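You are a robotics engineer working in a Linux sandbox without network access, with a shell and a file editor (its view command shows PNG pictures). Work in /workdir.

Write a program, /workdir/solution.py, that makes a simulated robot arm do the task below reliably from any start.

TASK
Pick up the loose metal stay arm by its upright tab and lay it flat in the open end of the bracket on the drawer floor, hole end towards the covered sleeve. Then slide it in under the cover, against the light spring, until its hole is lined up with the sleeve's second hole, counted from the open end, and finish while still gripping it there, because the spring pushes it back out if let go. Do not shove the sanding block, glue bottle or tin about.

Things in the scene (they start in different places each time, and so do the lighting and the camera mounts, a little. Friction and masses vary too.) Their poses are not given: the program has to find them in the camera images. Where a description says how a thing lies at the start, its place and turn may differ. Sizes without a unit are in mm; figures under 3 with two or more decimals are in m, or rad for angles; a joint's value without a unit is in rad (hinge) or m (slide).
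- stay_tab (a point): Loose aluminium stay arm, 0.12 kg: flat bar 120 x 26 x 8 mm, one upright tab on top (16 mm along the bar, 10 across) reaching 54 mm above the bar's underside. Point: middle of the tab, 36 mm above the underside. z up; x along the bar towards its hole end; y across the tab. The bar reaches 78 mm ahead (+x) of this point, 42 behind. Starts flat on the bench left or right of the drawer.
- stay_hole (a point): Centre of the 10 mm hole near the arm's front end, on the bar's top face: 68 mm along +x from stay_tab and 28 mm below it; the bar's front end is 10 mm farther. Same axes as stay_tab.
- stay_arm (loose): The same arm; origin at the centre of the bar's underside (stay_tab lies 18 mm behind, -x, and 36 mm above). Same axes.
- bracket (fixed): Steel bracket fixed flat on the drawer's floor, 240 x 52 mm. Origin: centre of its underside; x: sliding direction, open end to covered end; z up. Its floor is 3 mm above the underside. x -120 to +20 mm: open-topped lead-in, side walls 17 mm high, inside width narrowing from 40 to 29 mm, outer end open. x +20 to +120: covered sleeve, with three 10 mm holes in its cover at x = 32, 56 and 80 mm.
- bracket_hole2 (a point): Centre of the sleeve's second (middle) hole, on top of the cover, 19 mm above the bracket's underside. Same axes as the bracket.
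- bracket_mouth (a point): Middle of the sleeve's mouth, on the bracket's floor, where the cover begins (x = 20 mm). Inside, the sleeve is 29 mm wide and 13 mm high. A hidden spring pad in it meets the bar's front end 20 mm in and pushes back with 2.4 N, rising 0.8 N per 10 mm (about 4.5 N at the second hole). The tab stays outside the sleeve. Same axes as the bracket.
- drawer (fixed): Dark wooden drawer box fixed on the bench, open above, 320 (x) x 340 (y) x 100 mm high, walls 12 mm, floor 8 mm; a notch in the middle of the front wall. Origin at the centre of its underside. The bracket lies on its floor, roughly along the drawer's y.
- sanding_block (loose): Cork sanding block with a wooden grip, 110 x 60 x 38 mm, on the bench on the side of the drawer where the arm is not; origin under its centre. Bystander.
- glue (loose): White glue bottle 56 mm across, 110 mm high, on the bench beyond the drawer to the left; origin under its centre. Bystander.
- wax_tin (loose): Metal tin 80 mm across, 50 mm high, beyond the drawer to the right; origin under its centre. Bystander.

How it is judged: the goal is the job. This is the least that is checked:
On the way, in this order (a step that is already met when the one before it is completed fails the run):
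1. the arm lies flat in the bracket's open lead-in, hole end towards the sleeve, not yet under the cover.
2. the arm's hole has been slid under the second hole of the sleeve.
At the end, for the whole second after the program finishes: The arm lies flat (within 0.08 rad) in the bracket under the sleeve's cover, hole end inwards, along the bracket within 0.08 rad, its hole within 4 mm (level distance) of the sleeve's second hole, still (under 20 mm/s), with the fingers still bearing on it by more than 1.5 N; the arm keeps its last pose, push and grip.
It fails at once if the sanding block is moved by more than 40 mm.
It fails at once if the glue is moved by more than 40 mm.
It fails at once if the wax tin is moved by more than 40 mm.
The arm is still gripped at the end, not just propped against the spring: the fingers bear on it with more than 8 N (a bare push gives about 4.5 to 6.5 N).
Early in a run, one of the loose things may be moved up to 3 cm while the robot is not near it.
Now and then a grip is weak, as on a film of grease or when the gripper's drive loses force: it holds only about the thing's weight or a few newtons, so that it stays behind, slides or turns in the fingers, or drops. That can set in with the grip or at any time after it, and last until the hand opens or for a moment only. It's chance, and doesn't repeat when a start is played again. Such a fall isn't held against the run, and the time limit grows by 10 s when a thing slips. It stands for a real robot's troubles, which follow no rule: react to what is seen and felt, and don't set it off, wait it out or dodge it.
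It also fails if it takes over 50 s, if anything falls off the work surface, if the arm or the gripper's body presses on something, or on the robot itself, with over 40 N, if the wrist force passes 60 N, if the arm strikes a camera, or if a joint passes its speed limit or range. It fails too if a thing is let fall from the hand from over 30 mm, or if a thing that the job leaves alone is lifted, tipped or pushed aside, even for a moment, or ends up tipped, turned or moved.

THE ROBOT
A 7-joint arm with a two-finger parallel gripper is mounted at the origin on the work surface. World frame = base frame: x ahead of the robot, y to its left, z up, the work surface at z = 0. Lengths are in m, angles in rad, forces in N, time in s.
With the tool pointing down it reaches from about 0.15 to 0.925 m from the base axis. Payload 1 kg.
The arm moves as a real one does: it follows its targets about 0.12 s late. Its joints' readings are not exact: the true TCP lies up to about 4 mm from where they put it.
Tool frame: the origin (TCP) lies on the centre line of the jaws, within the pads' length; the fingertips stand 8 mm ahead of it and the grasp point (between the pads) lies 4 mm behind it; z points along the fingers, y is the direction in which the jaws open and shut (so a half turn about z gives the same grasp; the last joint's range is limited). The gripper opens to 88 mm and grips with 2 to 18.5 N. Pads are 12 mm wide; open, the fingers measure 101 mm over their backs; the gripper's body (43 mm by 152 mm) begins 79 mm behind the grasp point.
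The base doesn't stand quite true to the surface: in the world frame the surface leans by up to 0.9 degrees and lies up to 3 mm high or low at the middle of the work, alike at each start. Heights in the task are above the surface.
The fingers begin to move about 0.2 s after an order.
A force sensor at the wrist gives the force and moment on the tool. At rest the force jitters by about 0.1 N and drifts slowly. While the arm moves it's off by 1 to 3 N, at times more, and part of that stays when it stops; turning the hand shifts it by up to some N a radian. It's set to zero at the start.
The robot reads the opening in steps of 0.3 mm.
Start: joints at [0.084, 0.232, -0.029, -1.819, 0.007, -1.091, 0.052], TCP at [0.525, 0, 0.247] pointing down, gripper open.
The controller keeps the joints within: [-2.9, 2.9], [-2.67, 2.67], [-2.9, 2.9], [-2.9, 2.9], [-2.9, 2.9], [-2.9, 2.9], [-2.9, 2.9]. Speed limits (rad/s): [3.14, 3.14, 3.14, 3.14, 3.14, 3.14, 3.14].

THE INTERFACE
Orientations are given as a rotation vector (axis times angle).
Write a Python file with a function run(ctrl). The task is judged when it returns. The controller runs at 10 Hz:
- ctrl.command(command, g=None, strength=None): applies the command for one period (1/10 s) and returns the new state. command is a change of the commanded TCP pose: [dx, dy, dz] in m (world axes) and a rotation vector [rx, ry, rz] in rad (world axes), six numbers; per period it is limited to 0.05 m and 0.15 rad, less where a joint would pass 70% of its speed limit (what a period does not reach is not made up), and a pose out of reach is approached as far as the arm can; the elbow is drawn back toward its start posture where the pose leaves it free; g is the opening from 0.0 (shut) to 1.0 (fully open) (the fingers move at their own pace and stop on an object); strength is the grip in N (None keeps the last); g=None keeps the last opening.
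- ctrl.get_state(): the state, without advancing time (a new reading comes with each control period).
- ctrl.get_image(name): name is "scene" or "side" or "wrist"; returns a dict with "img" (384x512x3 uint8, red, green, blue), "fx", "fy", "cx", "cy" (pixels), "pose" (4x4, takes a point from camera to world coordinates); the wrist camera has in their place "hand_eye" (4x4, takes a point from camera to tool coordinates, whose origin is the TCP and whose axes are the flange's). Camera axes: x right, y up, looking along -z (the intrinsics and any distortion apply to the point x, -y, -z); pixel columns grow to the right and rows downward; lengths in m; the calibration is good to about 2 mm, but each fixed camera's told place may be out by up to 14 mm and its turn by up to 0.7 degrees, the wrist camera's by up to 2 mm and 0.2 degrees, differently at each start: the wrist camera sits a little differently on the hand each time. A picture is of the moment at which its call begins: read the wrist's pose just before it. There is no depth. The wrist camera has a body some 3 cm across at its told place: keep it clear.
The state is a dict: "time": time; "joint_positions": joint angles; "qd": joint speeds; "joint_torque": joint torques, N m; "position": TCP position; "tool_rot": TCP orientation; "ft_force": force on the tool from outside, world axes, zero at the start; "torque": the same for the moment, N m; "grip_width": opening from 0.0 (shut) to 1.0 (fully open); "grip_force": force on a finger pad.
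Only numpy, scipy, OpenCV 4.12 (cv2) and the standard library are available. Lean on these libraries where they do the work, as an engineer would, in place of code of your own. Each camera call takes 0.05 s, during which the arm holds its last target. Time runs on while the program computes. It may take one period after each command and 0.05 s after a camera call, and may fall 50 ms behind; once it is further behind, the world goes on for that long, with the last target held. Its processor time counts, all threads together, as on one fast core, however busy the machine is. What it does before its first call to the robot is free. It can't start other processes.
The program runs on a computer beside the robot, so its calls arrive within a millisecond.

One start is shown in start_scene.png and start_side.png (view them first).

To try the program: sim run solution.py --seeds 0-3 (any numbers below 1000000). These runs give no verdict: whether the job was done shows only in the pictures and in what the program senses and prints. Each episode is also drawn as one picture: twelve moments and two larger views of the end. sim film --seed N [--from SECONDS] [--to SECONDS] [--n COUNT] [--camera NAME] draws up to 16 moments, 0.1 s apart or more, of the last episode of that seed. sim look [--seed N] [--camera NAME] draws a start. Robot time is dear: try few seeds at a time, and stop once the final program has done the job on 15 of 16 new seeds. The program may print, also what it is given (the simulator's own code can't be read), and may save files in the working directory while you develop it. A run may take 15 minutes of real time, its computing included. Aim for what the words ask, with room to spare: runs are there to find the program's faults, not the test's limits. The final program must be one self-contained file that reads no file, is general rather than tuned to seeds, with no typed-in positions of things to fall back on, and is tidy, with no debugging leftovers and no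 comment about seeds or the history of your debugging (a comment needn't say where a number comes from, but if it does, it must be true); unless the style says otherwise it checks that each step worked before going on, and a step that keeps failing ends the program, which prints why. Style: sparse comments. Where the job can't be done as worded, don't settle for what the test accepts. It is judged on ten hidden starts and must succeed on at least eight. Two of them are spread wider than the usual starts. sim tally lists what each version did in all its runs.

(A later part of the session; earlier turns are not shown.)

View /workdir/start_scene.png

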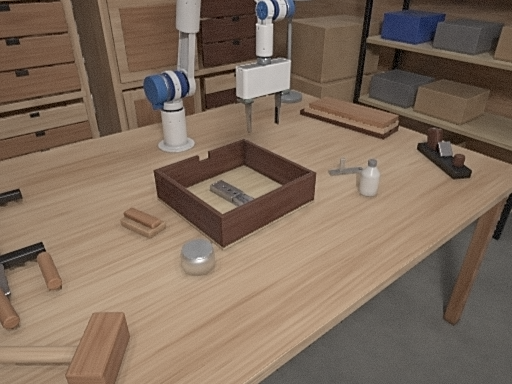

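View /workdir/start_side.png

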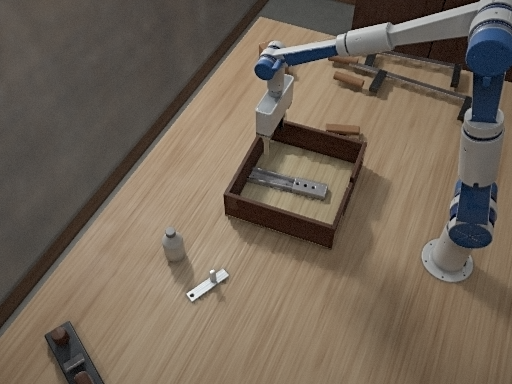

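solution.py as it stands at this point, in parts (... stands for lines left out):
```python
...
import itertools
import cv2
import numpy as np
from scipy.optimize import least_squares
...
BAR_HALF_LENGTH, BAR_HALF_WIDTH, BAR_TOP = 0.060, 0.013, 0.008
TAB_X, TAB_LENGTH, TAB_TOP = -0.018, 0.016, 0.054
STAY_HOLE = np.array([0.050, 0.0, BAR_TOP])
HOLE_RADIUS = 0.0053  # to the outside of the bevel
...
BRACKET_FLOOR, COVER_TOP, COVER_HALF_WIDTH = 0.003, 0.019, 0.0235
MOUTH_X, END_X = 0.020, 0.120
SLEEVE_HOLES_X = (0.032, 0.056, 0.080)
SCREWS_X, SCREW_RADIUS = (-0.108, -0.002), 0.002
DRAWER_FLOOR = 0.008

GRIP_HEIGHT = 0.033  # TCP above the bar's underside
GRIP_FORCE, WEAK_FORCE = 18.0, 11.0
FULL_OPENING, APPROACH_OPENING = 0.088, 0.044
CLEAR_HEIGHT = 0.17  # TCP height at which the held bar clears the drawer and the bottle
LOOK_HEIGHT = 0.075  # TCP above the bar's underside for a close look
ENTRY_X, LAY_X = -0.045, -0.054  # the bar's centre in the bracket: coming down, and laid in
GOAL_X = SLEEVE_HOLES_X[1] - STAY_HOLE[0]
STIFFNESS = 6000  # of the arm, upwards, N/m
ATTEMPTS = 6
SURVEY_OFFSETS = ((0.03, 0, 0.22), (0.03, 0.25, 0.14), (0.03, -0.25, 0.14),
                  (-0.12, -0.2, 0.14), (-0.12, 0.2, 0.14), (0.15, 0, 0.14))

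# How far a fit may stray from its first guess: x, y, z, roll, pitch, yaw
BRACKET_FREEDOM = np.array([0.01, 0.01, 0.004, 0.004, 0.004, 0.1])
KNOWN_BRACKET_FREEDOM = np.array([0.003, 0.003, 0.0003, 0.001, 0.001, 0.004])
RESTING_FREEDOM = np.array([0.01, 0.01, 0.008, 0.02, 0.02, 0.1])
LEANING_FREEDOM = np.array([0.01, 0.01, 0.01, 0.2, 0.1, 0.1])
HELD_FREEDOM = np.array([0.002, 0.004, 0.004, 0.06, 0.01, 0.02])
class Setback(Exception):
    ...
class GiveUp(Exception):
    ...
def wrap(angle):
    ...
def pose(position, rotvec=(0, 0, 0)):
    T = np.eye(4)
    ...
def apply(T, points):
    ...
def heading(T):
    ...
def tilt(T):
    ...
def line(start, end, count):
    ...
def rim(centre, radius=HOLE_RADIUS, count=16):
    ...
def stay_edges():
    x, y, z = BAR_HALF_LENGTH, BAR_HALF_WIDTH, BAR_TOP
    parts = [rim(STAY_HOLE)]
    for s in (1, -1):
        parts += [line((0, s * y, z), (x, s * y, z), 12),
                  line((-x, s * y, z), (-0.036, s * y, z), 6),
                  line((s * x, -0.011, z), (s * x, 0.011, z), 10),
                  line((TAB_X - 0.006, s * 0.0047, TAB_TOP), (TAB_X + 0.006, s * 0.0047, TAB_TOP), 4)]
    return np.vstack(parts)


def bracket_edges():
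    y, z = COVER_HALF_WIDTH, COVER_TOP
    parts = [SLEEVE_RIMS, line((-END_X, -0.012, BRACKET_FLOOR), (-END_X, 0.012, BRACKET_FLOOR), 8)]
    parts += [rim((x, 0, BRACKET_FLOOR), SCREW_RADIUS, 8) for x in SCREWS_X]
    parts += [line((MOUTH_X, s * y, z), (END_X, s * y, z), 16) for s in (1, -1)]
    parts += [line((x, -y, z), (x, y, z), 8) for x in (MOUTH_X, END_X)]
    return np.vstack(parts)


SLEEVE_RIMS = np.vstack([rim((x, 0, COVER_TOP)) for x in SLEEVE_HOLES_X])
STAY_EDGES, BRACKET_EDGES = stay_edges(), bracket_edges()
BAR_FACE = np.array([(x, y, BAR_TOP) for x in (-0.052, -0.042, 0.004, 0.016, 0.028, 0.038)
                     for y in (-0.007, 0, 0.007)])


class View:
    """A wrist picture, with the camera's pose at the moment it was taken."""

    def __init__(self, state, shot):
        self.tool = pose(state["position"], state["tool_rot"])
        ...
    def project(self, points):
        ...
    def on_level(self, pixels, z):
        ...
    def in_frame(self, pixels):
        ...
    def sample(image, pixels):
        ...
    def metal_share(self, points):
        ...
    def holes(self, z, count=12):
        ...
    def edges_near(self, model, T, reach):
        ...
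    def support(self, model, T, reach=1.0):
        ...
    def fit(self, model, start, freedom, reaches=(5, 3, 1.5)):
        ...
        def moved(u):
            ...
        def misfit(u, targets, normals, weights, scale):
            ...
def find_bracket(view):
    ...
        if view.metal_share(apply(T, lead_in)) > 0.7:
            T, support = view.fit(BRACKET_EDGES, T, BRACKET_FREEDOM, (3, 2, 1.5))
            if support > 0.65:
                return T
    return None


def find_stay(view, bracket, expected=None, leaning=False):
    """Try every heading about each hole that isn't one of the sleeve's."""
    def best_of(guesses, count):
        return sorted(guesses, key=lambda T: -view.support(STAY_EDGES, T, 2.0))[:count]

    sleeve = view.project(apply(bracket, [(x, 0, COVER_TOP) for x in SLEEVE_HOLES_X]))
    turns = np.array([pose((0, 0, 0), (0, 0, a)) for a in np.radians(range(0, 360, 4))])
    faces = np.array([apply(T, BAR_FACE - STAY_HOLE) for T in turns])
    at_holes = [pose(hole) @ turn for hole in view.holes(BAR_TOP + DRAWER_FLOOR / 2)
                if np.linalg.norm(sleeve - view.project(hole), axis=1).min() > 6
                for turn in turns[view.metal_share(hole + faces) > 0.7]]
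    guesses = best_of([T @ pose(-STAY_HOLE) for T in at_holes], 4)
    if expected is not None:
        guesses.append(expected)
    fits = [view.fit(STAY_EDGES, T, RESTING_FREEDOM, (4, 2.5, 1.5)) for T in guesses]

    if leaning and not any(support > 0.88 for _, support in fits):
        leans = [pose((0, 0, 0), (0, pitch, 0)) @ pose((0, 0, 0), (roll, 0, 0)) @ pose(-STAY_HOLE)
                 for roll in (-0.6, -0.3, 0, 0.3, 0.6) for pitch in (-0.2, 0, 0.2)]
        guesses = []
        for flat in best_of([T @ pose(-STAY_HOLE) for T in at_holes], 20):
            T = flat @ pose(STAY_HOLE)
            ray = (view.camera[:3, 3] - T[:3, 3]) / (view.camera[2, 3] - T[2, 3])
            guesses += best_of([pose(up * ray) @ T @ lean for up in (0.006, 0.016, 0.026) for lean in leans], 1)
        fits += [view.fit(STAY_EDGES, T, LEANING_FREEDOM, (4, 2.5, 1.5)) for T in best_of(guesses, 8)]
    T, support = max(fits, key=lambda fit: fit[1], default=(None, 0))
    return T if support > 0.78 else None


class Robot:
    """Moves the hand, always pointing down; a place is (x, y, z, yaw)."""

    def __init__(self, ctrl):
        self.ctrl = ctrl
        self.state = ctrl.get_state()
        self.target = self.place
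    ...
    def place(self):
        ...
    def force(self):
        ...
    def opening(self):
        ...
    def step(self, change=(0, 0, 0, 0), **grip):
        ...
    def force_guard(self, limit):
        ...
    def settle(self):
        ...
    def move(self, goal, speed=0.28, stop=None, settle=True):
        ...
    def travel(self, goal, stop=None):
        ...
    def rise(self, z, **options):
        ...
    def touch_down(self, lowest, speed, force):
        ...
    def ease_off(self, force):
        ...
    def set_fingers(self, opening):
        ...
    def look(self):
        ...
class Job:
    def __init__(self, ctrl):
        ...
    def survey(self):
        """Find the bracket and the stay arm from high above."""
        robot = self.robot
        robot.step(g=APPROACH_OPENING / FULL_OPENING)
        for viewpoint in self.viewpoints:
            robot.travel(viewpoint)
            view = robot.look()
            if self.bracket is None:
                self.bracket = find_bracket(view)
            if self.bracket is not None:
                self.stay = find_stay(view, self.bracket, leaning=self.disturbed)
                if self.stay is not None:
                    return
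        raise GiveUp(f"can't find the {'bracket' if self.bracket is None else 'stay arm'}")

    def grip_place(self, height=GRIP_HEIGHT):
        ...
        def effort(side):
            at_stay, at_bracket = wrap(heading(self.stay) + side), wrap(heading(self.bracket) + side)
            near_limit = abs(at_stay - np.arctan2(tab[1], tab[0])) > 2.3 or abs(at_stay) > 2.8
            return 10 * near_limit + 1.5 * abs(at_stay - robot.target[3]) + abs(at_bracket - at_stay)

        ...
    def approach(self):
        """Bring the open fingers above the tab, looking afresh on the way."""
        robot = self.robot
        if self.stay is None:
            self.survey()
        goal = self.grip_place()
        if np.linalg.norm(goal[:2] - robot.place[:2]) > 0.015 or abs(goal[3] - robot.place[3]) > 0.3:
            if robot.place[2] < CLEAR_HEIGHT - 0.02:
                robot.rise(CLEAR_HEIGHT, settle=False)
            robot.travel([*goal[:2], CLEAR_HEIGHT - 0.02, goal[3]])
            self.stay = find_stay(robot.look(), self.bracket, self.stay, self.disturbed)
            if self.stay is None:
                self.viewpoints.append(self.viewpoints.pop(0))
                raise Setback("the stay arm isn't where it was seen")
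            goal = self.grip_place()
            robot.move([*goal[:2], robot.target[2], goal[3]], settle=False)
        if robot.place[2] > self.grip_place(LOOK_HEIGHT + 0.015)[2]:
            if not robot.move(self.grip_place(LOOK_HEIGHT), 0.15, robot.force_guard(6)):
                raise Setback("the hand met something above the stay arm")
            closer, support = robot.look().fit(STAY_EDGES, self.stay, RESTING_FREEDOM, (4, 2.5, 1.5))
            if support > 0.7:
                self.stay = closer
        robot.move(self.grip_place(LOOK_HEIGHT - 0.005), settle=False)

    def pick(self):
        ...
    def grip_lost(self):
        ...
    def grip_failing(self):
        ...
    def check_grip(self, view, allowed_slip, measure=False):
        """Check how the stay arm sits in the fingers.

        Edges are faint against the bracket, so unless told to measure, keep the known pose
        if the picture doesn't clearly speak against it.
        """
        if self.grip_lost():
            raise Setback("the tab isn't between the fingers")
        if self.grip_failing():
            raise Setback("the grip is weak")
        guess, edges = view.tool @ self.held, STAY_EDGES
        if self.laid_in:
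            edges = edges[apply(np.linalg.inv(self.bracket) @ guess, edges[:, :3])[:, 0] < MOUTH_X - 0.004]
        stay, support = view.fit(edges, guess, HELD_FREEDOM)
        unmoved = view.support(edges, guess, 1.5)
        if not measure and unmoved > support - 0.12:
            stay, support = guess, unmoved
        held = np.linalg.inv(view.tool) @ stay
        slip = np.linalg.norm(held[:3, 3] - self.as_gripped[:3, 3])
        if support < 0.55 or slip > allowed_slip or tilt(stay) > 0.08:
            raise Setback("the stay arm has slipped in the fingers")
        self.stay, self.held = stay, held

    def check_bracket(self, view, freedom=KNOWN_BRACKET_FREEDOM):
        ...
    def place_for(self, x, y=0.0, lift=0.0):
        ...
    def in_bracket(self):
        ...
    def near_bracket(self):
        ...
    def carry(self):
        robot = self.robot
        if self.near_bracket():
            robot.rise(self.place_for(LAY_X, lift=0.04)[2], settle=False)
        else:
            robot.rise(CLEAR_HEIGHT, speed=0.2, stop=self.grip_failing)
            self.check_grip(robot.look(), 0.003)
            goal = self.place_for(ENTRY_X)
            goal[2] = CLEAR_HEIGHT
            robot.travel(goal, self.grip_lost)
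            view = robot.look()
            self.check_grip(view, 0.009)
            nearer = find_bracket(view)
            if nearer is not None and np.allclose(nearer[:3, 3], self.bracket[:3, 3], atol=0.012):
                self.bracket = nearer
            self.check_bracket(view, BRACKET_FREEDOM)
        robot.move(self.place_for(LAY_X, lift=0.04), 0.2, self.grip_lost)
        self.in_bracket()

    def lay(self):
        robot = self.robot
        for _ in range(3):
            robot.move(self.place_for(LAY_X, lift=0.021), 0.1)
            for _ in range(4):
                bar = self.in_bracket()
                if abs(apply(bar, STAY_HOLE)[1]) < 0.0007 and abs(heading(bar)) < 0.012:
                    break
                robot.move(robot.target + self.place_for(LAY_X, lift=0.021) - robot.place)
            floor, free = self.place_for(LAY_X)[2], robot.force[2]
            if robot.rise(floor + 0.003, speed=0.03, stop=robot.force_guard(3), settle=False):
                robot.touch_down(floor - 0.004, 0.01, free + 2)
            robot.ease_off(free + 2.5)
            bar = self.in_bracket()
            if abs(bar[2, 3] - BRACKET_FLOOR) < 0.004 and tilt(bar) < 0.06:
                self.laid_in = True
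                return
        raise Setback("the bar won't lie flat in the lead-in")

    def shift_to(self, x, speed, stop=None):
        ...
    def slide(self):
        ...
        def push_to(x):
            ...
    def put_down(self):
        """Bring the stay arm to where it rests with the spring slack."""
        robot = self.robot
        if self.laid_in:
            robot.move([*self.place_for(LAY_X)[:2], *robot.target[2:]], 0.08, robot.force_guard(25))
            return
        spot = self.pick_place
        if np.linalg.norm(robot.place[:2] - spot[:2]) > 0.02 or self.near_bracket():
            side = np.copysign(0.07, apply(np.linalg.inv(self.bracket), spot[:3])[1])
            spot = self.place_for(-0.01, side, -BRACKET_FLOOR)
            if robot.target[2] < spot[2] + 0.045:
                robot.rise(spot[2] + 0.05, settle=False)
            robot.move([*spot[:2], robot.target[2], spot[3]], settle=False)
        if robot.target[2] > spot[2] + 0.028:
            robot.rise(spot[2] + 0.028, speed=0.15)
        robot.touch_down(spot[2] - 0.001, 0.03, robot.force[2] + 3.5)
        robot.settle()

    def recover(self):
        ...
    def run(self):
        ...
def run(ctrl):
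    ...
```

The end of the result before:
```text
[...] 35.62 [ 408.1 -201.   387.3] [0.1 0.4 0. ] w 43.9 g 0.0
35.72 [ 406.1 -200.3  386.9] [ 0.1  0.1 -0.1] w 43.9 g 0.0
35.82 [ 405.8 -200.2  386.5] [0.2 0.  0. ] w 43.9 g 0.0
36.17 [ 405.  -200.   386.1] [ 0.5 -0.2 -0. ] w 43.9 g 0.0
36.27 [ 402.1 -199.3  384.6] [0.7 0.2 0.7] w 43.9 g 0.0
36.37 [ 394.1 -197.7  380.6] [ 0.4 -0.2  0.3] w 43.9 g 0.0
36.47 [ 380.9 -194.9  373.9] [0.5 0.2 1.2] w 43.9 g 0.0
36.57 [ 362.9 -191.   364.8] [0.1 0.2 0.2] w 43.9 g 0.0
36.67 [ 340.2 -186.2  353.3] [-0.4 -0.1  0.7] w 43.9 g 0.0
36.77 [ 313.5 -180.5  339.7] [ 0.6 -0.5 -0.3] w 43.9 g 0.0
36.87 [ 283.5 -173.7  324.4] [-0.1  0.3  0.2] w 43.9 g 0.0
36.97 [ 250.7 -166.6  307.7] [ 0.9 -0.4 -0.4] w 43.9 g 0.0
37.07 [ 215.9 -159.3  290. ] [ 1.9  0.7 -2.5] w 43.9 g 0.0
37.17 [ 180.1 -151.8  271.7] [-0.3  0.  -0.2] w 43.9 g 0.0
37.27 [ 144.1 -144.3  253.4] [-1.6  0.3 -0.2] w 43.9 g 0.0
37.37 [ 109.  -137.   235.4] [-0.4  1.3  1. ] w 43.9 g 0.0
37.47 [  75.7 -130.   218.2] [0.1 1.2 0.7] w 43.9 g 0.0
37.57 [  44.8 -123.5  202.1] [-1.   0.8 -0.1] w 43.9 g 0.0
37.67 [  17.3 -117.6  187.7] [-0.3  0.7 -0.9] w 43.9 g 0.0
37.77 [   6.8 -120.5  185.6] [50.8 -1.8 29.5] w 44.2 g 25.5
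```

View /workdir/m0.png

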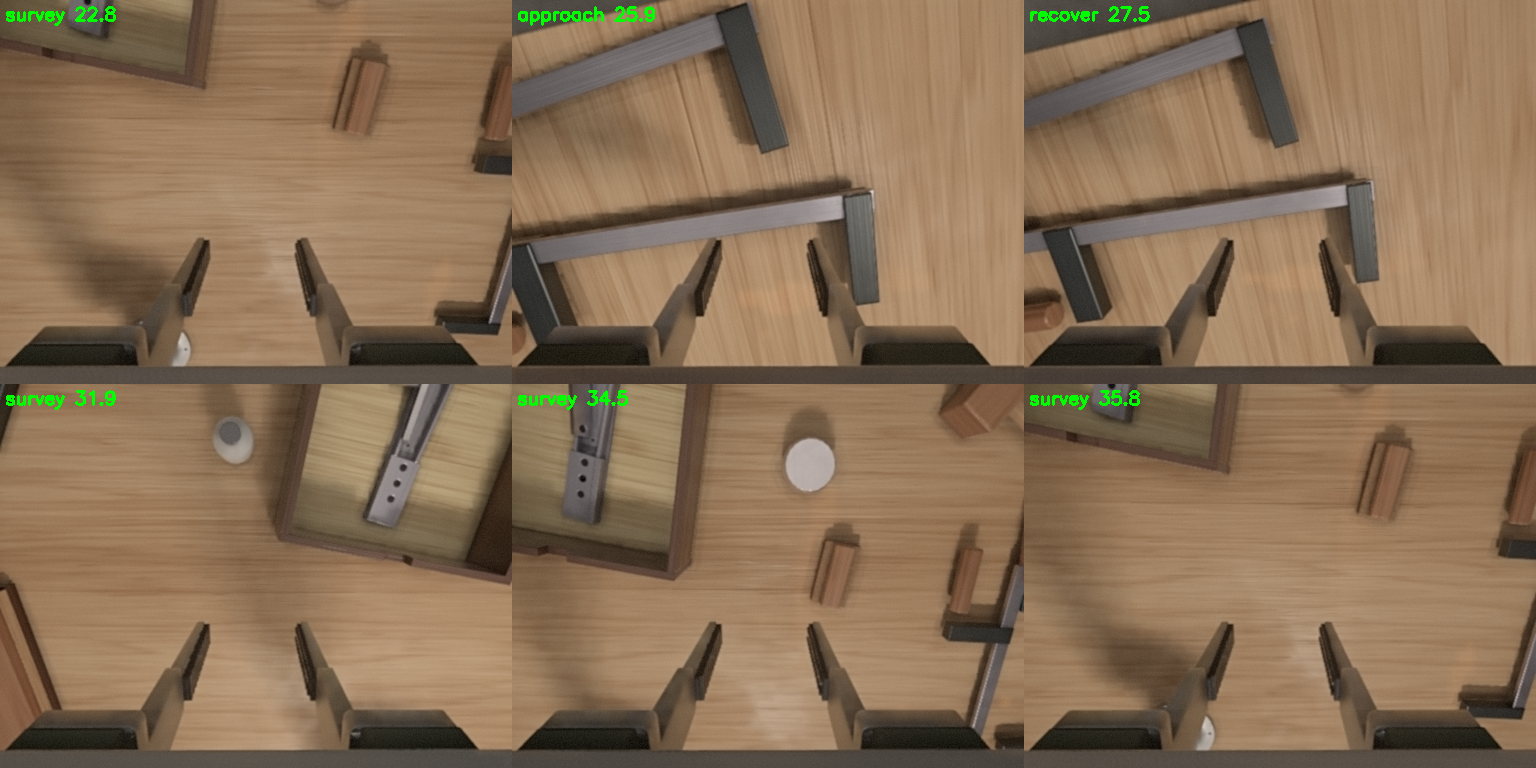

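```bash
cd /workdir; python3 - <<'E'
s=open('solution.py').read()
def rep(a,b):
    global s
    assert s.count(a)==1,a
    s=s.replace(a,b)
def between(a,b,new):
    global s
    i=s.index(a); j=s.index(b,i); s=s[:i]+new+s[j:]
rep("ENTRY_X, LAY_X = -0.045, -0.054  # the bar's centre in the bracket: coming down, and laid in","LAY_X = -0.054  # the bar's centre in the bracket when it is laid in")
rep("place_for(ENTRY_X)","place_for(LAY_X)")
rep("leaning=self.disturbed)","leaning=False)".replace("leaning=False","XX"))
rep("self.bracket, XX)","self.bracket)")
between('def find_stay','class Robot','''def within_work(point, bracket):
    return 0.24 < np.linalg.norm(point[:2]) < 0.9 and point[0] > 0.15 and np.linalg.norm(point - bracket[:3, 3]) < 0.7


def stay_quality(view, T):
    """How well that pose explains the picture: edges all round, a metal face and a real hole."""
    inside, around = (view.sample(view.colour, view.project(apply(T, rim(STAY_HOLE, radius)[:, :3])))
                      for radius in (0.0025, 0.008))
    contrast = np.linalg.norm(inside - np.median(around, axis=0), axis=1).mean()
    return (view.support(STAY_EDGES, T) * min(contrast / 0.2, 1)
            * min(view.metal_share(apply(T, BAR_FACE)) / 0.7, 1))


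def find_stay(view, bracket, expected=None, leaning=False):
    """Try every heading about each hole in view; if allowed, leaning poses too."""
    def best_of(guesses, count):
        return sorted(guesses, key=lambda T: -view.support(STAY_EDGES, T, 2.0))[:count]

    def refined(guesses, freedom):
        fits = [view.fit(STAY_EDGES, T, freedom, (4, 2.5, 1.5))[0] for T in guesses]
        return [(stay_quality(view, T), T) for T in fits]

    turns = np.array([pose((0, 0, 0), (0, 0, a)) @ pose(-STAY_HOLE) for a in np.radians(range(0, 360, 4))])
    faces = np.array([apply(T, BAR_FACE) for T in turns])
    flat = []
    for hole in view.holes(BAR_TOP + DRAWER_FLOOR / 2):
        if within_work(hole, bracket) and view.project(hole)[1] < HAND_ROW:
            flat += best_of([pose(hole) @ turn for turn in turns[view.metal_share(hole + faces) > 0.7]], 3)
    found = refined(best_of(flat, 4) + ([] if expected is None else [expected]), RESTING_FREEDOM)

    if leaning and not any(quality > 0.88 for quality, _ in found):
        leans = [pose((0, 0, 0), (0, pitch, 0)) @ pose((0, 0, 0), (roll, 0, 0)) @ pose(-STAY_HOLE)
                 for roll in (-0.5, -0.25, 0, 0.25, 0.5) for pitch in (-0.2, 0, 0.2)]
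        guesses = []
        for T in flat:
            at_hole = T @ pose(STAY_HOLE)
            ray = (view.camera[:3, 3] - at_hole[:3, 3]) / (view.camera[2, 3] - at_hole[2, 3])
            guesses += best_of([pose(up * ray) @ at_hole @ lean for up in (0.008, 0.019, 0.03) for lean in leans], 1)
        found += refined(best_of(guesses, 6), LEANING_FREEDOM)
    quality, T = max(found, key=lambda entry: entry[0], default=(0, None))
    return T if quality > 0.8 else None


''')
rep("ATTEMPTS = 6\n","HAND_ROW = 330  # the gripper's body fills the wrist picture below this row\nATTEMPTS = 6\n")
open('solution.py','w').write(s)
E
cat > t7.py <<'E'
import pickle,glob,time,sys
src=open('solution.py').read().replace("return T if quality > 0.8 else None","return T,quality")
exec(src)
def desc(T): return 'None' if T is None else '%s yaw %.2f tilt %.2f'%(np.round(T[:3,3]*1000),heading(T),tilt(T))
for f in sorted(sum([glob.glob(a) for a in sys.argv[1:]],[])):
    o=pickle.load(open(f,'rb'))[0]; B=find_bracket(View(*o[0][1:])); print(f,desc(B))
    for t,s,im in o:
        if s['grip_width']<.4: continue
        v=View(s,im); t0=time.process_time(); S,q=find_stay(v,B,None,t!='survey'); dt=time.process_time()-t0
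        if S is not None:
            i,a=(v.sample(v.colour, v.project(apply(S, rim(STAY_HOLE, r)[:, :3]))) for r in (0.0025, 0.008))
            print('  %-9s %.1f q %.2f sup %.2f con %.2f'%(t,s['time'],q,v.support(STAY_EDGES,S),np.linalg.norm(i-np.median(a,axis=0),axis=1).mean()),desc(S),'%.2fs'%dt)
E
OMP_NUM_THREADS=1 python3 t7.py 'data/g_*' 'data/e_*'
```

```text
data/e_75366.pkl [552.  88.  14.] yaw 3.03 tilt 0.00
  survey    1.4 q 1.00 sup 1.00 con 0.48 [ 405. -304.    4.] yaw 2.35 tilt 0.01 0.08s
  pick      3.5 q 0.95 sup 0.95 con 1.03 [ 434. -314.    3.] yaw 2.35 tilt 0.02 0.10s
  pick      4.8 q 0.99 sup 0.99 con 1.38 [ 434. -314.    3.] yaw 2.35 tilt 0.01 0.10s
  put_down  11.8 q 0.95 sup 0.95 con 0.99 [609.  81.  17.] yaw 3.00 tilt 0.03 0.12s
  pick      12.9 q 0.94 sup 0.94 con 1.02 [609.  81.  16.] yaw 3.00 tilt 0.03 0.13s
  put_down  18.3 q 0.94 sup 0.94 con 0.94 [611.  81.  15.] yaw 3.00 tilt 0.02 0.12s
  pick      19.5 q 0.97 sup 0.97 con 0.92 [611.  81.  15.] yaw 3.00 tilt 0.00 0.14s
data/e_82007.pkl [544.   6.  11.] yaw 2.89 tilt 0.00
  survey    1.4 q 0.96 sup 0.96 con 0.45 [ 350. -274.    4.] yaw 1.15 tilt 0.02 0.07s
  pick      3.7 q 0.95 sup 0.95 con 1.20 [ 326. -271.    1.] yaw 1.16 tilt 0.02 0.09s
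  pick      4.8 q 0.92 sup 0.92 con 1.43 [ 327. -276.    8.] yaw 1.16 tilt 0.01 0.09s
  put_down  11.7 q 0.73 sup 0.73 con 0.99 [542.   1.  30.] yaw 2.86 tilt 0.47 0.38s
  survey    13.5 q 0.99 sup 0.99 con 0.50 [ 522. -122.    4.] yaw 3.01 tilt 0.02 0.06s
  pick      15.8 q 1.00 sup 1.00 con 0.96 [ 526. -121.    8.] yaw 3.00 tilt 0.01 0.14s
  pick      17.0 q 1.00 sup 1.00 con 1.02 [ 526. -121.    8.] yaw 3.00 tilt 0.01 0.14s
  put_down  23.8 q 0.89 sup 0.89 con 0.85 [607.  -6.  12.] yaw 2.94 tilt 0.01 0.12s
  pick      24.9 q 0.90 sup 0.90 con 0.88 [607.  -8.  12.] yaw 2.92 tilt 0.21 0.37s
data/e_87130.pkl [692.  19.   9.] yaw 2.85 tilt 0.00
  survey    1.4 q 0.98 sup 0.98 con 0.39 [447. 358.  13.] yaw 2.15 tilt 0.05 0.07s
  pick      3.7 q 0.98 sup 0.98 con 1.01 [459. 354.   3.] yaw 2.15 tilt 0.01 0.09s
  pick      4.8 q 0.95 sup 0.95 con 1.06 [459. 354.   2.] yaw 2.15 tilt 0.02 0.09s
  put_down  11.7 q 0.98 sup 0.98 con 1.07 [667.  94.  13.] yaw 2.57 tilt 0.02 0.12s
  pick      12.7 q 0.98 sup 0.98 con 0.95 [666.  94.  11.] yaw 2.56 tilt 0.02 0.12s
  pick      13.9 q 0.90 sup 0.90 con 1.18 [670.  94.  17.] yaw 2.56 tilt 0.02 0.41s
  put_down  20.0 q 1.00 sup 1.00 con 1.40 [747.   5.  15.] yaw 2.84 tilt 0.03 0.11s
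  pick      21.1 q 0.98 sup 0.98 con 1.34 [747.   4.  14.] yaw 2.84 tilt 0.02 0.13s
data/g_75366.pkl [552.  88.  14.] yaw 3.03 tilt 0.00
  survey    1.4 q 1.00 sup 1.00 con 0.48 [ 405. -304.    4.] yaw 2.35 tilt 0.01 0.06s
  approach  3.5 q 0.95 sup 0.95 con 1.03 [ 434. -314.    3.] yaw 2.35 tilt 0.02 0.09s
  approach  4.8 q 0.99 sup 0.99 con 1.38 [ 434. -313.    3.] yaw 2.35 tilt 0.01 0.09s
  recover   14.6 q 0.66 sup 0.66 con 0.42 [493. 111.  21.] yaw -0.06 tilt 0.23 0.38s
  survey    16.9 q 0.40 sup 0.61 con 0.13 [624.  85.   7.] yaw -0.59 tilt 0.00 0.06s
  approach  19.4 q 0.66 sup 0.66 con 1.23 [567.  81.  12.] yaw 3.03 tilt 0.51 0.40s
  recover   21.1 q 0.57 sup 0.57 con 0.55 [587.  95.  26.] yaw -2.85 tilt 0.04 0.40s
  survey    23.8 q 0.73 sup 0.73 con 0.37 [481.  81.   8.] yaw -0.11 tilt 0.01 0.13s
  approach  26.4 q 0.70 sup 0.70 con 0.21 [605.  81.  20.] yaw 3.01 tilt 0.19 0.39s
  recover   28.0 q 0.69 sup 0.69 con 0.42 [491.  88.  33.] yaw -0.14 tilt 0.35 0.36s
  survey    30.8 q 0.30 sup 0.61 con 0.10 [594.  81.  16.] yaw 2.94 tilt 0.02 0.12s
  survey    32.1 q 0.48 sup 0.48 con 0.53 [521.  87.  -1.] yaw 2.67 tilt 0.01 0.11s
  survey    34.4 q 0.68 sup 0.68 con 0.39 [484.  77.  -7.] yaw -0.11 tilt 0.05 0.13s
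  survey    36.5 q 0.58 sup 0.58 con 0.40 [573.  78.   5.] yaw 2.58 tilt 0.01 0.11s
  survey    37.8 q 0.56 sup 0.56 con 0.27 [577.  74.   8.] yaw 2.56 tilt 0.01 0.06s
  survey    39.5 q 0.58 sup 0.58 con 0.35 [618.  89.   4.] yaw -0.79 tilt 0.01 0.12s
  approach  42.2 q 0.65 sup 0.65 con 0.21 [606.  80.  21.] yaw 3.06 tilt 0.27 0.39s
  recover   43.8 q 0.65 sup 0.65 con 0.83 [472. 100.   9.] yaw -0.04 tilt 0.63 0.38s
  survey    46.5 q 0.54 sup 0.54 con 0.30 [495. 117.  -0.] yaw -0.16 tilt 0.01 0.11s
  survey    48.7 q 0.67 sup 0.67 con 0.36 [486.  79.   4.] yaw -0.11 tilt 0.05 0.13s
data/g_82007.pkl [544.   6.  11.] yaw 2.89 tilt 0.00
  survey    1.4 q 0.96 sup 0.96 con 0.45 [ 350. -274.    4.] yaw 1.15 tilt 0.02 0.06s
  approach  3.7 q 0.95 sup 0.95 con 1.20 [ 326. -271.    1.] yaw 1.16 tilt 0.02 0.09s
  approach  4.8 q 0.92 sup 0.92 con 1.43 [ 327. -276.    8.] yaw 1.16 tilt 0.01 0.10s
  recover   15.2 q 0.91 sup 0.91 con 1.23 [562.   1.  13.] yaw 2.95 tilt 0.03 0.11s
  survey    17.6 q 0.95 sup 0.95 con 0.77 [562.   3.  21.] yaw 2.91 tilt 0.01 0.06s
  approach  19.8 q 0.89 sup 0.89 con 1.05 [562.   5.  27.] yaw 2.90 tilt 0.22 0.37s
  recover   21.5 q 0.89 sup 0.89 con 1.11 [562.   2.  21.] yaw 2.91 tilt 0.23 0.40s
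  survey    23.9 q 0.79 sup 0.79 con 0.68 [556.   2.  19.] yaw 2.99 tilt 0.01 0.17s
  approach  26.2 q 0.94 sup 0.94 con 1.38 [563.   6.  26.] yaw 2.96 tilt 0.02 0.14s
  recover   27.9 q 0.97 sup 0.97 con 1.38 [567.   8.  35.] yaw 2.95 tilt 0.08 0.47s
  survey    30.3 q 0.75 sup 0.75 con 0.90 [469.  27.  -4.] yaw -0.51 tilt 0.01 0.12s
  approach  32.6 q 0.96 sup 0.96 con 1.52 [562.   4.  23.] yaw 2.94 tilt 0.03 0.11s
  recover   34.3 q 0.93 sup 0.93 con 1.38 [564.   4.  41.] yaw 3.00 tilt 0.55 0.42s
  survey    36.5 q 0.63 sup 0.63 con 0.28 [485.  21.   1.] yaw -0.43 tilt 0.01 0.12s
  survey    38.7 q 0.81 sup 0.81 con 0.67 [561.  -5.   8.] yaw 2.95 tilt 0.02 0.11s
  survey    40.8 q 0.80 sup 0.80 con 0.78 [553.  -2.  15.] yaw 2.74 tilt 0.02 0.13s
  approach  43.3 q 0.88 sup 0.88 con 0.95 [562.   1.  20.] yaw 2.93 tilt 0.30 0.42s
  recover   45.0 q 0.91 sup 0.91 con 1.00 [562.   2.  23.] yaw 2.91 tilt 0.24 0.39s
  survey    47.5 q 0.77 sup 0.77 con 0.63 [560.  -0.  17.] yaw 2.97 tilt 0.00 0.12s
  survey    49.5 q 0.77 sup 0.77 con 0.77 [552.  -3.  13.] yaw 2.73 tilt 0.02 0.12s
data/g_87130.pkl [692.  19.   9.] yaw 2.85 tilt 0.00
  survey    1.4 q 0.98 sup 0.98 con 0.39 [447. 358.  13.] yaw 2.15 tilt 0.05 0.08s
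  approach  3.7 q 0.98 sup 0.98 con 1.01 [459. 354.   3.] yaw 2.15 tilt 0.01 0.09s
  approach  4.9 q 0.95 sup 0.95 con 1.06 [459. 354.   2.] yaw 2.15 tilt 0.02 0.09s
  recover   14.5 q 0.74 sup 0.74 con 1.62 [658.  29.  20.] yaw 2.88 tilt 0.23 0.38s
  survey    16.8 q 0.65 sup 0.65 con 0.30 [628.  28.  -7.] yaw -0.28 tilt 0.02 0.07s
  survey    18.7 q 0.59 sup 0.59 con 0.35 [625.  19.   0.] yaw -0.27 tilt 0.04 0.12s
  survey    21.5 q 0.60 sup 0.60 con 0.31 [639.  55.   5.] yaw -0.32 tilt 0.01 0.11s
  survey    22.8 q 0.26 sup 0.31 con 0.17 [633.  38.   5.] yaw -3.14 tilt 0.00 0.09s
  approach  25.9 q 0.24 sup 0.26 con 0.37 [ 380. -646.    1.] yaw 0.51 tilt 0.21 0.12s
  recover   27.5 q 0.02 sup 0.38 con 0.01 [ 392. -574.   27.] yaw -1.73 tilt 0.15 0.13s
  survey    31.9 q 0.65 sup 0.65 con 0.34 [625.  19.   0.] yaw -0.27 tilt 0.04 0.12s
  survey    34.5 q 0.58 sup 0.58 con 0.32 [639.  57.   2.] yaw -0.32 tilt 0.02 0.11s
  survey    35.8 q 0.27 sup 0.30 con 0.18 [633.  37.   4.] yaw 3.10 tilt 0.00 0.09s
```

```bash
cd /workdir; cat > t8.py <<'E'
from solution import *
import pickle
def draw(im,v,T):
    c=v.project(T[:3,3]).astype(int); x,y=max(c[0]-125,0),c[1]-35
    i=cv2.resize(im['img'][y:y+80,x:x+250,::-1],None,fx=6,fy=6,interpolation=cv2.INTER_CUBIC)
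    for p in v.project(apply(T,STAY_EDGES[:,:3])): cv2.circle(i,tuple(np.round((p-(x,y)+.5)*6-.5).astype(int)),2,(0,255,0),-1)
    print(T[:3,3]*1000,tilt(T),stay_quality(v,T)); return i
o=pickle.load(open('data/e_82007.pkl','rb'))[0]; B=find_bracket(View(*o[0][1:]))
S=find_stay(View(*o[1][1:]),B); v=View(*o[2][1:])
a=draw(o[2][2],v,find_stay(v,B)); b=draw(o[2][2],v,v.fit(STAY_EDGES,S,RESTING_FREEDOM,(4,2.5,1.5))[0])
cv2.imwrite('m.png',np.vstack([a,b]))
E
python3 t8.py
```

View /workdir/m.png

```text
[ 327.3821408  -275.69271844    8.43148153] 0.012397580116746009 0.9208461
[ 3.25699724e+02 -2.71322073e+02 -2.86018937e-01] 0.020508197793904757 0.9621779
```

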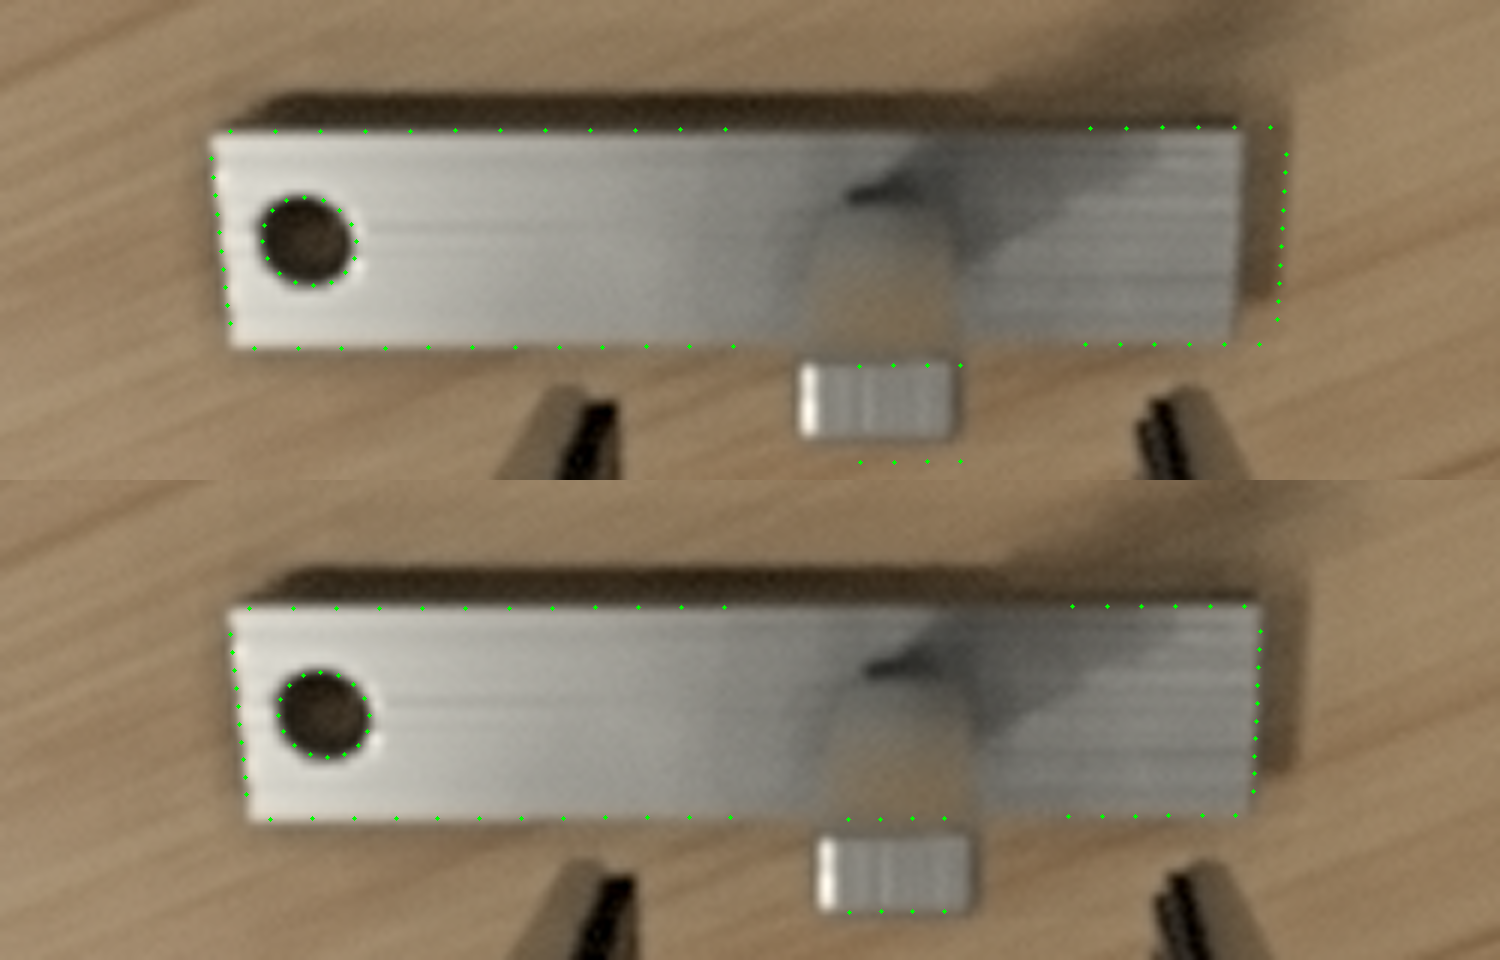

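```bash
cd /workdir; python3 - <<'E'
s=open('solution.py').read()
def rep(a,b):
    global s
    assert s.count(a)==1,a
    s=s.replace(a,b)
def between(a,b,new):
    global s
    i=s.index(a); j=s.index(b,i); s=s[:i]+new+s[j:]
s=s.replace('s * 0.0047, TAB_TOP','s * 0.004, TAB_TOP')
rep('''                     for y in (-0.007, 0, 0.007)])
''','''                     for y in (-0.007, 0, 0.007)])
BAR_REAR = np.array([(-0.0575, y, BAR_TOP) for y in (-0.007, 0, 0.007)])
''')
between('def stay_quality','class Robot','''def stay_quality(view, T):
    """How well that pose explains the picture: edges all round, a real hole, metal to the end."""
    inside, around = (view.sample(view.colour, view.project(apply(T, rim(STAY_HOLE, radius)[:, :3])))
                      for radius in (0.0025, 0.008))
    contrast = np.linalg.norm(inside - np.median(around, axis=0), axis=1).mean()
    return (view.support(STAY_EDGES, T) * min(contrast / 0.2, 1)
            * min(view.metal_share(apply(T, BAR_FACE)) / 0.7, 1)
            * min(0.9 + 0.15 * view.metal_share(apply(T, BAR_REAR)), 1))


def find_stay(view, bracket, expected=None, leaning=False):
    """Try every heading about each hole in view; if allowed, leaning poses too."""
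    def best_of(guesses, count):
        return sorted(guesses, key=lambda T: -view.support(STAY_EDGES, T, 2.0))[:count]

    def raised(T, up):
        ray = view.camera[:3, 3] - apply(T, STAY_HOLE)
        return pose(up * ray / ray[2]) @ T

    def refined(guesses, freedom, handicap=0.0):
        fits = [view.fit(STAY_EDGES, T, freedom, (4, 2.5, 1.5))[0] for T in guesses]
        return [(stay_quality(view, T) - handicap, T) for T in fits]

    turns = np.array([pose((0, 0, 0), (0, 0, a)) @ pose(-STAY_HOLE) for a in np.radians(range(0, 360, 4))])
    faces = np.array([apply(T, BAR_FACE) for T in turns])
    flat = []
    for hole in view.holes(BAR_TOP + DRAWER_FLOOR / 2):
        if within_work(hole, bracket) and view.project(hole)[1] < HAND_ROW:
            flat += best_of([pose(hole) @ turn for turn in turns[view.metal_share(hole + faces) > 0.7]], 3)
    guesses = [raised(T, up) for T in best_of(flat, 3) for up in (-0.006, 0.006)]
    found = refined(guesses + ([] if expected is None else [expected]), RESTING_FREEDOM)

    if leaning and not any(quality > 0.86 for quality, _ in found):
        leans = [pose(STAY_HOLE, (0, pitch, 0)) @ pose((0, 0, 0), (roll, 0, 0)) @ pose(-STAY_HOLE)
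                 for roll in (-0.5, -0.25, 0, 0.25, 0.5) for pitch in (-0.2, 0, 0.2)]
        guesses = [best_of([raised(T, up) @ lean for up in (0.008, 0.019, 0.03) for lean in leans], 1)[0]
                   for T in flat]
        found += refined(best_of(guesses, 6), LEANING_FREEDOM, handicap=0.04)
    quality, T = max(found, key=lambda entry: entry[0], default=(0, None))
    return T if quality > 0.79 else None


''')
rep('''            closer, support = robot.look().fit(STAY_EDGES, self.stay, RESTING_FREEDOM, (4, 2.5, 1.5))
            if support > 0.7:
''','''            closer = find_stay(robot.look(), self.bracket, self.stay)
            if closer is not None and np.allclose(closer[:3, 3], self.stay[:3, 3], atol=0.035):
''')
open('solution.py','w').write(s)
E
sed -i 's/quality > 0.8 else/quality > 0.79 else/' t7.py
OMP_NUM_THREADS=1 python3 t7.py 'data/e_*' 'data/b_*' 'data/d_*' data/g_82007.pkl| cut -c1-100;  OMP_NUM_THREADS=1 python3 t7.py data/g_75366.pkl data/g_87130.pkl | awk '{printf "%s ",$4}'
```

```text
data/b_71785.pkl [483.  50.  10.] yaw 2.98 tilt 0.00
  survey    1.4 q 1.00 sup 1.00 con 0.66 [ 539. -323.    1.] yaw 1.30 tilt 0.01 0.06s
  pick      3.6 q 1.00 sup 1.00 con 1.21 [ 546. -344.    3.] yaw 1.30 tilt 0.00 0.10s
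  pick      4.9 q 0.99 sup 0.99 con 1.50 [ 546. -345.    2.] yaw 1.30 tilt 0.01 0.10s
  put_down  10.3 q 1.00 sup 1.00 con 1.25 [ 547. -345.    4.] yaw 1.31 tilt 0.01 0.10s
  pick      11.5 q 1.00 sup 1.00 con 1.50 [ 547. -346.    3.] yaw 1.31 tilt 0.01 0.10s
  put_down  16.8 q 1.00 sup 1.00 con 1.28 [ 548. -346.    3.] yaw 1.32 tilt 0.01 0.10s
  pick      18.0 q 1.00 sup 1.00 con 1.50 [ 547. -346.    3.] yaw 1.32 tilt 0.00 0.10s
data/b_78231.pkl [627. -83.  12.] yaw -2.98 tilt 0.00
  survey    1.4 q 0.98 sup 0.98 con 0.50 [591. 336.  14.] yaw 1.65 tilt 0.04 0.06s
  pick      3.6 q 1.00 sup 1.00 con 0.83 [609. 329.   4.] yaw 1.65 tilt 0.00 0.10s
  pick      4.8 q 0.95 sup 0.95 con 1.25 [610. 329.   5.] yaw 1.65 tilt 0.01 0.10s
data/b_88622.pkl [566.  78.  13.] yaw 2.82 tilt 0.00
  survey    1.4 q 0.94 sup 0.95 con 0.41 [ 382. -399.    4.] yaw 1.64 tilt 0.03 0.06s
  pick      3.9 q 0.95 sup 0.95 con 0.75 [ 385. -408.    0.] yaw 1.60 tilt 0.01 0.11s
  pick      5.1 q 1.00 sup 1.00 con 0.75 [ 385. -407.    0.] yaw 1.60 tilt 0.01 0.10s
data/d_75366.pkl [552.  88.  14.] yaw 3.03 tilt 0.00
  survey    1.4 q 1.00 sup 1.00 con 0.48 [ 405. -304.    4.] yaw 2.35 tilt 0.01 0.06s
  pick      3.5 q 1.00 sup 1.00 con 1.03 [ 434. -314.    3.] yaw 2.35 tilt 0.01 0.10s
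  pick      4.8 q 0.99 sup 0.99 con 1.38 [ 434. -314.    3.] yaw 2.35 tilt 0.01 0.10s
  put_down  15.2 q 1.00 sup 1.00 con 1.09 [554.  18.  13.] yaw 3.03 tilt 0.00 0.13s
  pick      16.3 q 1.00 sup 1.00 con 1.22 [554.  18.  13.] yaw 3.03 tilt 0.01 0.13s
  put_down  24.7 q 1.00 sup 1.00 con 1.10 [556.  18.  13.] yaw 3.02 tilt 0.00 0.13s
  pick      25.8 q 1.00 sup 1.00 con 1.22 [556.  18.  13.] yaw 3.02 tilt 0.01 0.13s
data/d_82007.pkl [544.   6.  11.] yaw 2.89 tilt 0.00
  survey    1.4 q 0.98 sup 0.98 con 0.45 [ 350. -274.    4.] yaw 1.16 tilt 0.02 0.09s
  pick      3.8 q 1.00 sup 1.00 con 1.20 [ 326. -271.    1.] yaw 1.16 tilt 0.00 0.09s
  pick      5.0 q 1.00 sup 1.00 con 1.45 [ 326. -271.   -0.] yaw 1.16 tilt 0.00 0.10s
  put_down  15.8 q 1.00 sup 1.00 con 0.87 [536. -64.   9.] yaw 2.89 tilt 0.01 0.12s
  pick      17.0 q 1.00 sup 1.00 con 0.90 [536. -65.   9.] yaw 2.88 tilt 0.00 0.12s
  put_down  24.3 q 1.00 sup 1.00 con 0.88 [521. -58.   8.] yaw 2.88 tilt 0.00 0.12s
  pick      25.4 q 1.00 sup 1.00 con 0.90 [521. -59.   8.] yaw 2.88 tilt 0.01 0.13s
data/d_87130.pkl [692.  19.   9.] yaw 2.85 tilt 0.00
  survey    1.4 q 0.95 sup 0.95 con 0.40 [446. 361.   9.] yaw 2.15 tilt 0.04 0.07s
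  pick      3.7 q 1.00 sup 1.00 con 1.01 [459. 354.   3.] yaw 2.15 tilt 0.01 0.09s
  pick      4.8 q 1.00 sup 1.00 con 1.06 [459. 354.   2.] yaw 2.15 tilt 0.01 0.10s
  put_down  14.8 q 0.99 sup 0.99 con 1.25 [723.  83.  11.] yaw 2.85 tilt 0.01 0.12s
  pick      15.8 q 0.98 sup 0.98 con 1.60 [723.  83.  11.] yaw 2.85 tilt 0.02 0.12s
  put_down  24.1 q 1.00 sup 1.00 con 1.30 [724.  84.  11.] yaw 2.85 tilt 0.00 0.13s
  pick      25.1 q 0.99 sup 0.99 con 1.61 [724.  83.  11.] yaw 2.85 tilt 0.02 0.12s
data/e_75366.pkl [552.  88.  14.] yaw 3.03 tilt 0.00
  survey    1.4 q 1.00 sup 1.00 con 0.48 [ 405. -304.    4.] yaw 2.35 tilt 0.01 0.06s
  pick      3.5 q 1.00 sup 1.00 con 1.03 [ 434. -314.    3.] yaw 2.35 tilt 0.01 0.10s
  pick      4.8 q 1.00 sup 1.00 con 1.39 [ 434. -313.    3.] yaw 2.35 tilt 0.01 0.10s
  put_down  11.8 q 0.97 sup 0.97 con 0.99 [609.  82.  17.] yaw 3.00 tilt 0.00 0.13s
  pick      12.9 q 0.98 sup 0.98 con 1.02 [609.  81.  16.] yaw 3.00 tilt 0.02 0.13s
  put_down  18.3 q 0.97 sup 0.97 con 0.94 [611.  81.  15.] yaw 3.00 tilt 0.01 0.12s
  pick      19.5 q 0.99 sup 0.99 con 0.92 [611.  81.  15.] yaw 3.00 tilt 0.02 0.13s
data/e_82007.pkl [544.   6.  11.] yaw 2.89 tilt 0.00
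  survey    1.4 q 0.98 sup 0.98 con 0.45 [ 350. -274.    4.] yaw 1.16 tilt 0.02 0.07s
  pick      3.7 q 1.00 sup 1.00 con 1.20 [ 326. -271.    1.] yaw 1.16 tilt 0.00 0.09s
  pick      4.8 q 1.00 sup 1.00 con 1.45 [ 326. -271.   -0.] yaw 1.16 tilt 0.00 0.10s
  put_down  11.7 q 0.71 sup 0.71 con 1.00 [533.   6.   6.] yaw 2.86 tilt 0.03 0.35s
  survey    13.5 q 0.99 sup 0.99 con 0.50 [ 522. -122.    4.] yaw 3.00 tilt 0.01 0.07s
  pick      15.8 q 1.00 sup 1.00 con 0.96 [ 526. -121.    8.] yaw 3.00 tilt 0.01 0.15s
  pick      17.0 q 0.96 sup 0.96 con 1.02 [ 528. -120.   11.] yaw 3.00 tilt 0.01 0.15s
  put_down  23.8 q 0.94 sup 0.94 con 0.85 [607.  -6.  13.] yaw 2.95 tilt 0.02 0.12s
  pick      24.9 q 0.95 sup 0.95 con 0.87 [607.  -6.  12.] yaw 2.95 tilt 0.01 0.13s
data/e_87130.pkl [692.  19.   9.] yaw 2.85 tilt 0.00
  survey    1.4 q 0.95 sup 0.95 con 0.40 [446. 361.   9.] yaw 2.15 tilt 0.04 0.07s
  pick      3.7 q 1.00 sup 1.00 con 1.01 [459. 354.   3.] yaw 2.15 tilt 0.01 0.09s
  pick      4.8 q 1.00 sup 1.00 con 1.06 [459. 354.   2.] yaw 2.15 tilt 0.01 0.10s
  put_down  11.7 q 1.00 sup 1.00 con 1.07 [668.  94.  13.] yaw 2.57 tilt 0.02 0.12s
  pick      12.7 q 1.00 sup 1.00 con 0.94 [666.  94.  11.] yaw 2.56 tilt 0.00 0.12s
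  pick      13.9 q 0.67 sup 0.67 con 1.19 [663.  89.  10.] yaw 2.46 tilt 0.02 0.39s
  put_down  20.0 q 1.00 sup 1.00 con 1.39 [747.   5.  14.] yaw 2.84 tilt 0.01 0.12s
  pick      21.1 q 0.97 sup 0.97 con 1.33 [747.   4.  14.] yaw 2.84 tilt 0.01 0.13s
data/g_82007.pkl [544.   6.  11.] yaw 2.89 tilt 0.00
  survey    1.4 q 0.98 sup 0.98 con 0.45 [ 350. -274.    4.] yaw 1.16 tilt 0.02 0.07s
  approach  3.7 q 1.00 sup 1.00 con 1.20 [ 326. -271.    1.] yaw 1.16 tilt 0.00 0.09s
  approach  4.8 q 1.00 sup 1.00 con 1.45 [ 326. -271.   -0.] yaw 1.16 tilt 0.00 0.10s
  recover   15.2 q 0.92 sup 0.92 con 1.23 [562.   1.  13.] yaw 2.95 tilt 0.03 0.11s
  survey    17.6 q 0.97 sup 0.97 con 0.77 [561.   3.  21.] yaw 2.91 tilt 0.01 0.07s
  approach  19.8 q 0.89 sup 0.93 con 1.07 [562.   1.  19.] yaw 2.92 tilt 0.21 0.33s
  recover   21.5 q 0.87 sup 0.87 con 1.14 [563.   1.  13.] yaw 2.94 tilt 0.02 0.11s
  survey    23.9 q 0.82 sup 0.82 con 0.65 [556.   4.  22.] yaw 2.99 tilt 0.01 0.12s
  approach  26.2 q 0.96 sup 0.96 con 1.39 [563.   6.  26.] yaw 2.95 tilt 0.04 0.11s
  recover   27.9 q 0.90 sup 0.94 con 1.38 [562.   4.  24.] yaw 2.94 tilt 0.23 0.35s
  survey    30.3 q 0.81 sup 0.81 con 0.89 [471.  34. -10.] yaw -0.61 tilt 0.01 0.13s
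  approach  32.6 q 0.96 sup 0.96 con 1.52 [562.   4.  23.] yaw 2.94 tilt 0.03 0.12s
  recover   34.3 q 0.90 sup 0.90 con 1.40 [563.   4.  23.] yaw 2.93 tilt 0.02 0.12s
  survey    36.5 q 0.66 sup 0.66 con 0.28 [484.  20.   3.] yaw -0.42 tilt 0.02 0.13s
  survey    38.7 q 0.86 sup 0.86 con 0.68 [561.  -8.  -2.] yaw 2.95 tilt 0.02 0.11s
  survey    40.8 q 0.79 sup 0.79 con 0.77 [554.  -2.  18.] yaw 2.74 tilt 0.02 0.11s
  approach  43.3 q 0.87 sup 0.87 con 0.96 [564.   3.  22.] yaw 2.94 tilt 0.04 0.12s
  recover   45.0 q 0.84 sup 0.88 con 1.00 [562.   2.  23.] yaw 2.91 tilt 0.23 0.35s
  survey    47.5 q 0.84 sup 0.84 con 0.63 [561.  -8.  -1.] yaw 2.95 tilt 0.02 0.12s
  survey    49.5 q 0.77 sup 0.77 con 0.78 [552.  -2.  12.] yaw 2.74 tilt 0.03 0.12s
14.] 1.00 1.00 1.00 0.63 0.43 0.65 0.47 0.76 0.64 0.69 0.31 0.49 0.69 0.56 0.26 0.57 0.61 0.66 0.53 0.69 9.] 0.95 1.00 1.00 0.62 0.65 0.65 0.63 0.28 0.21 0.02 0.65 0.60 0.28
```

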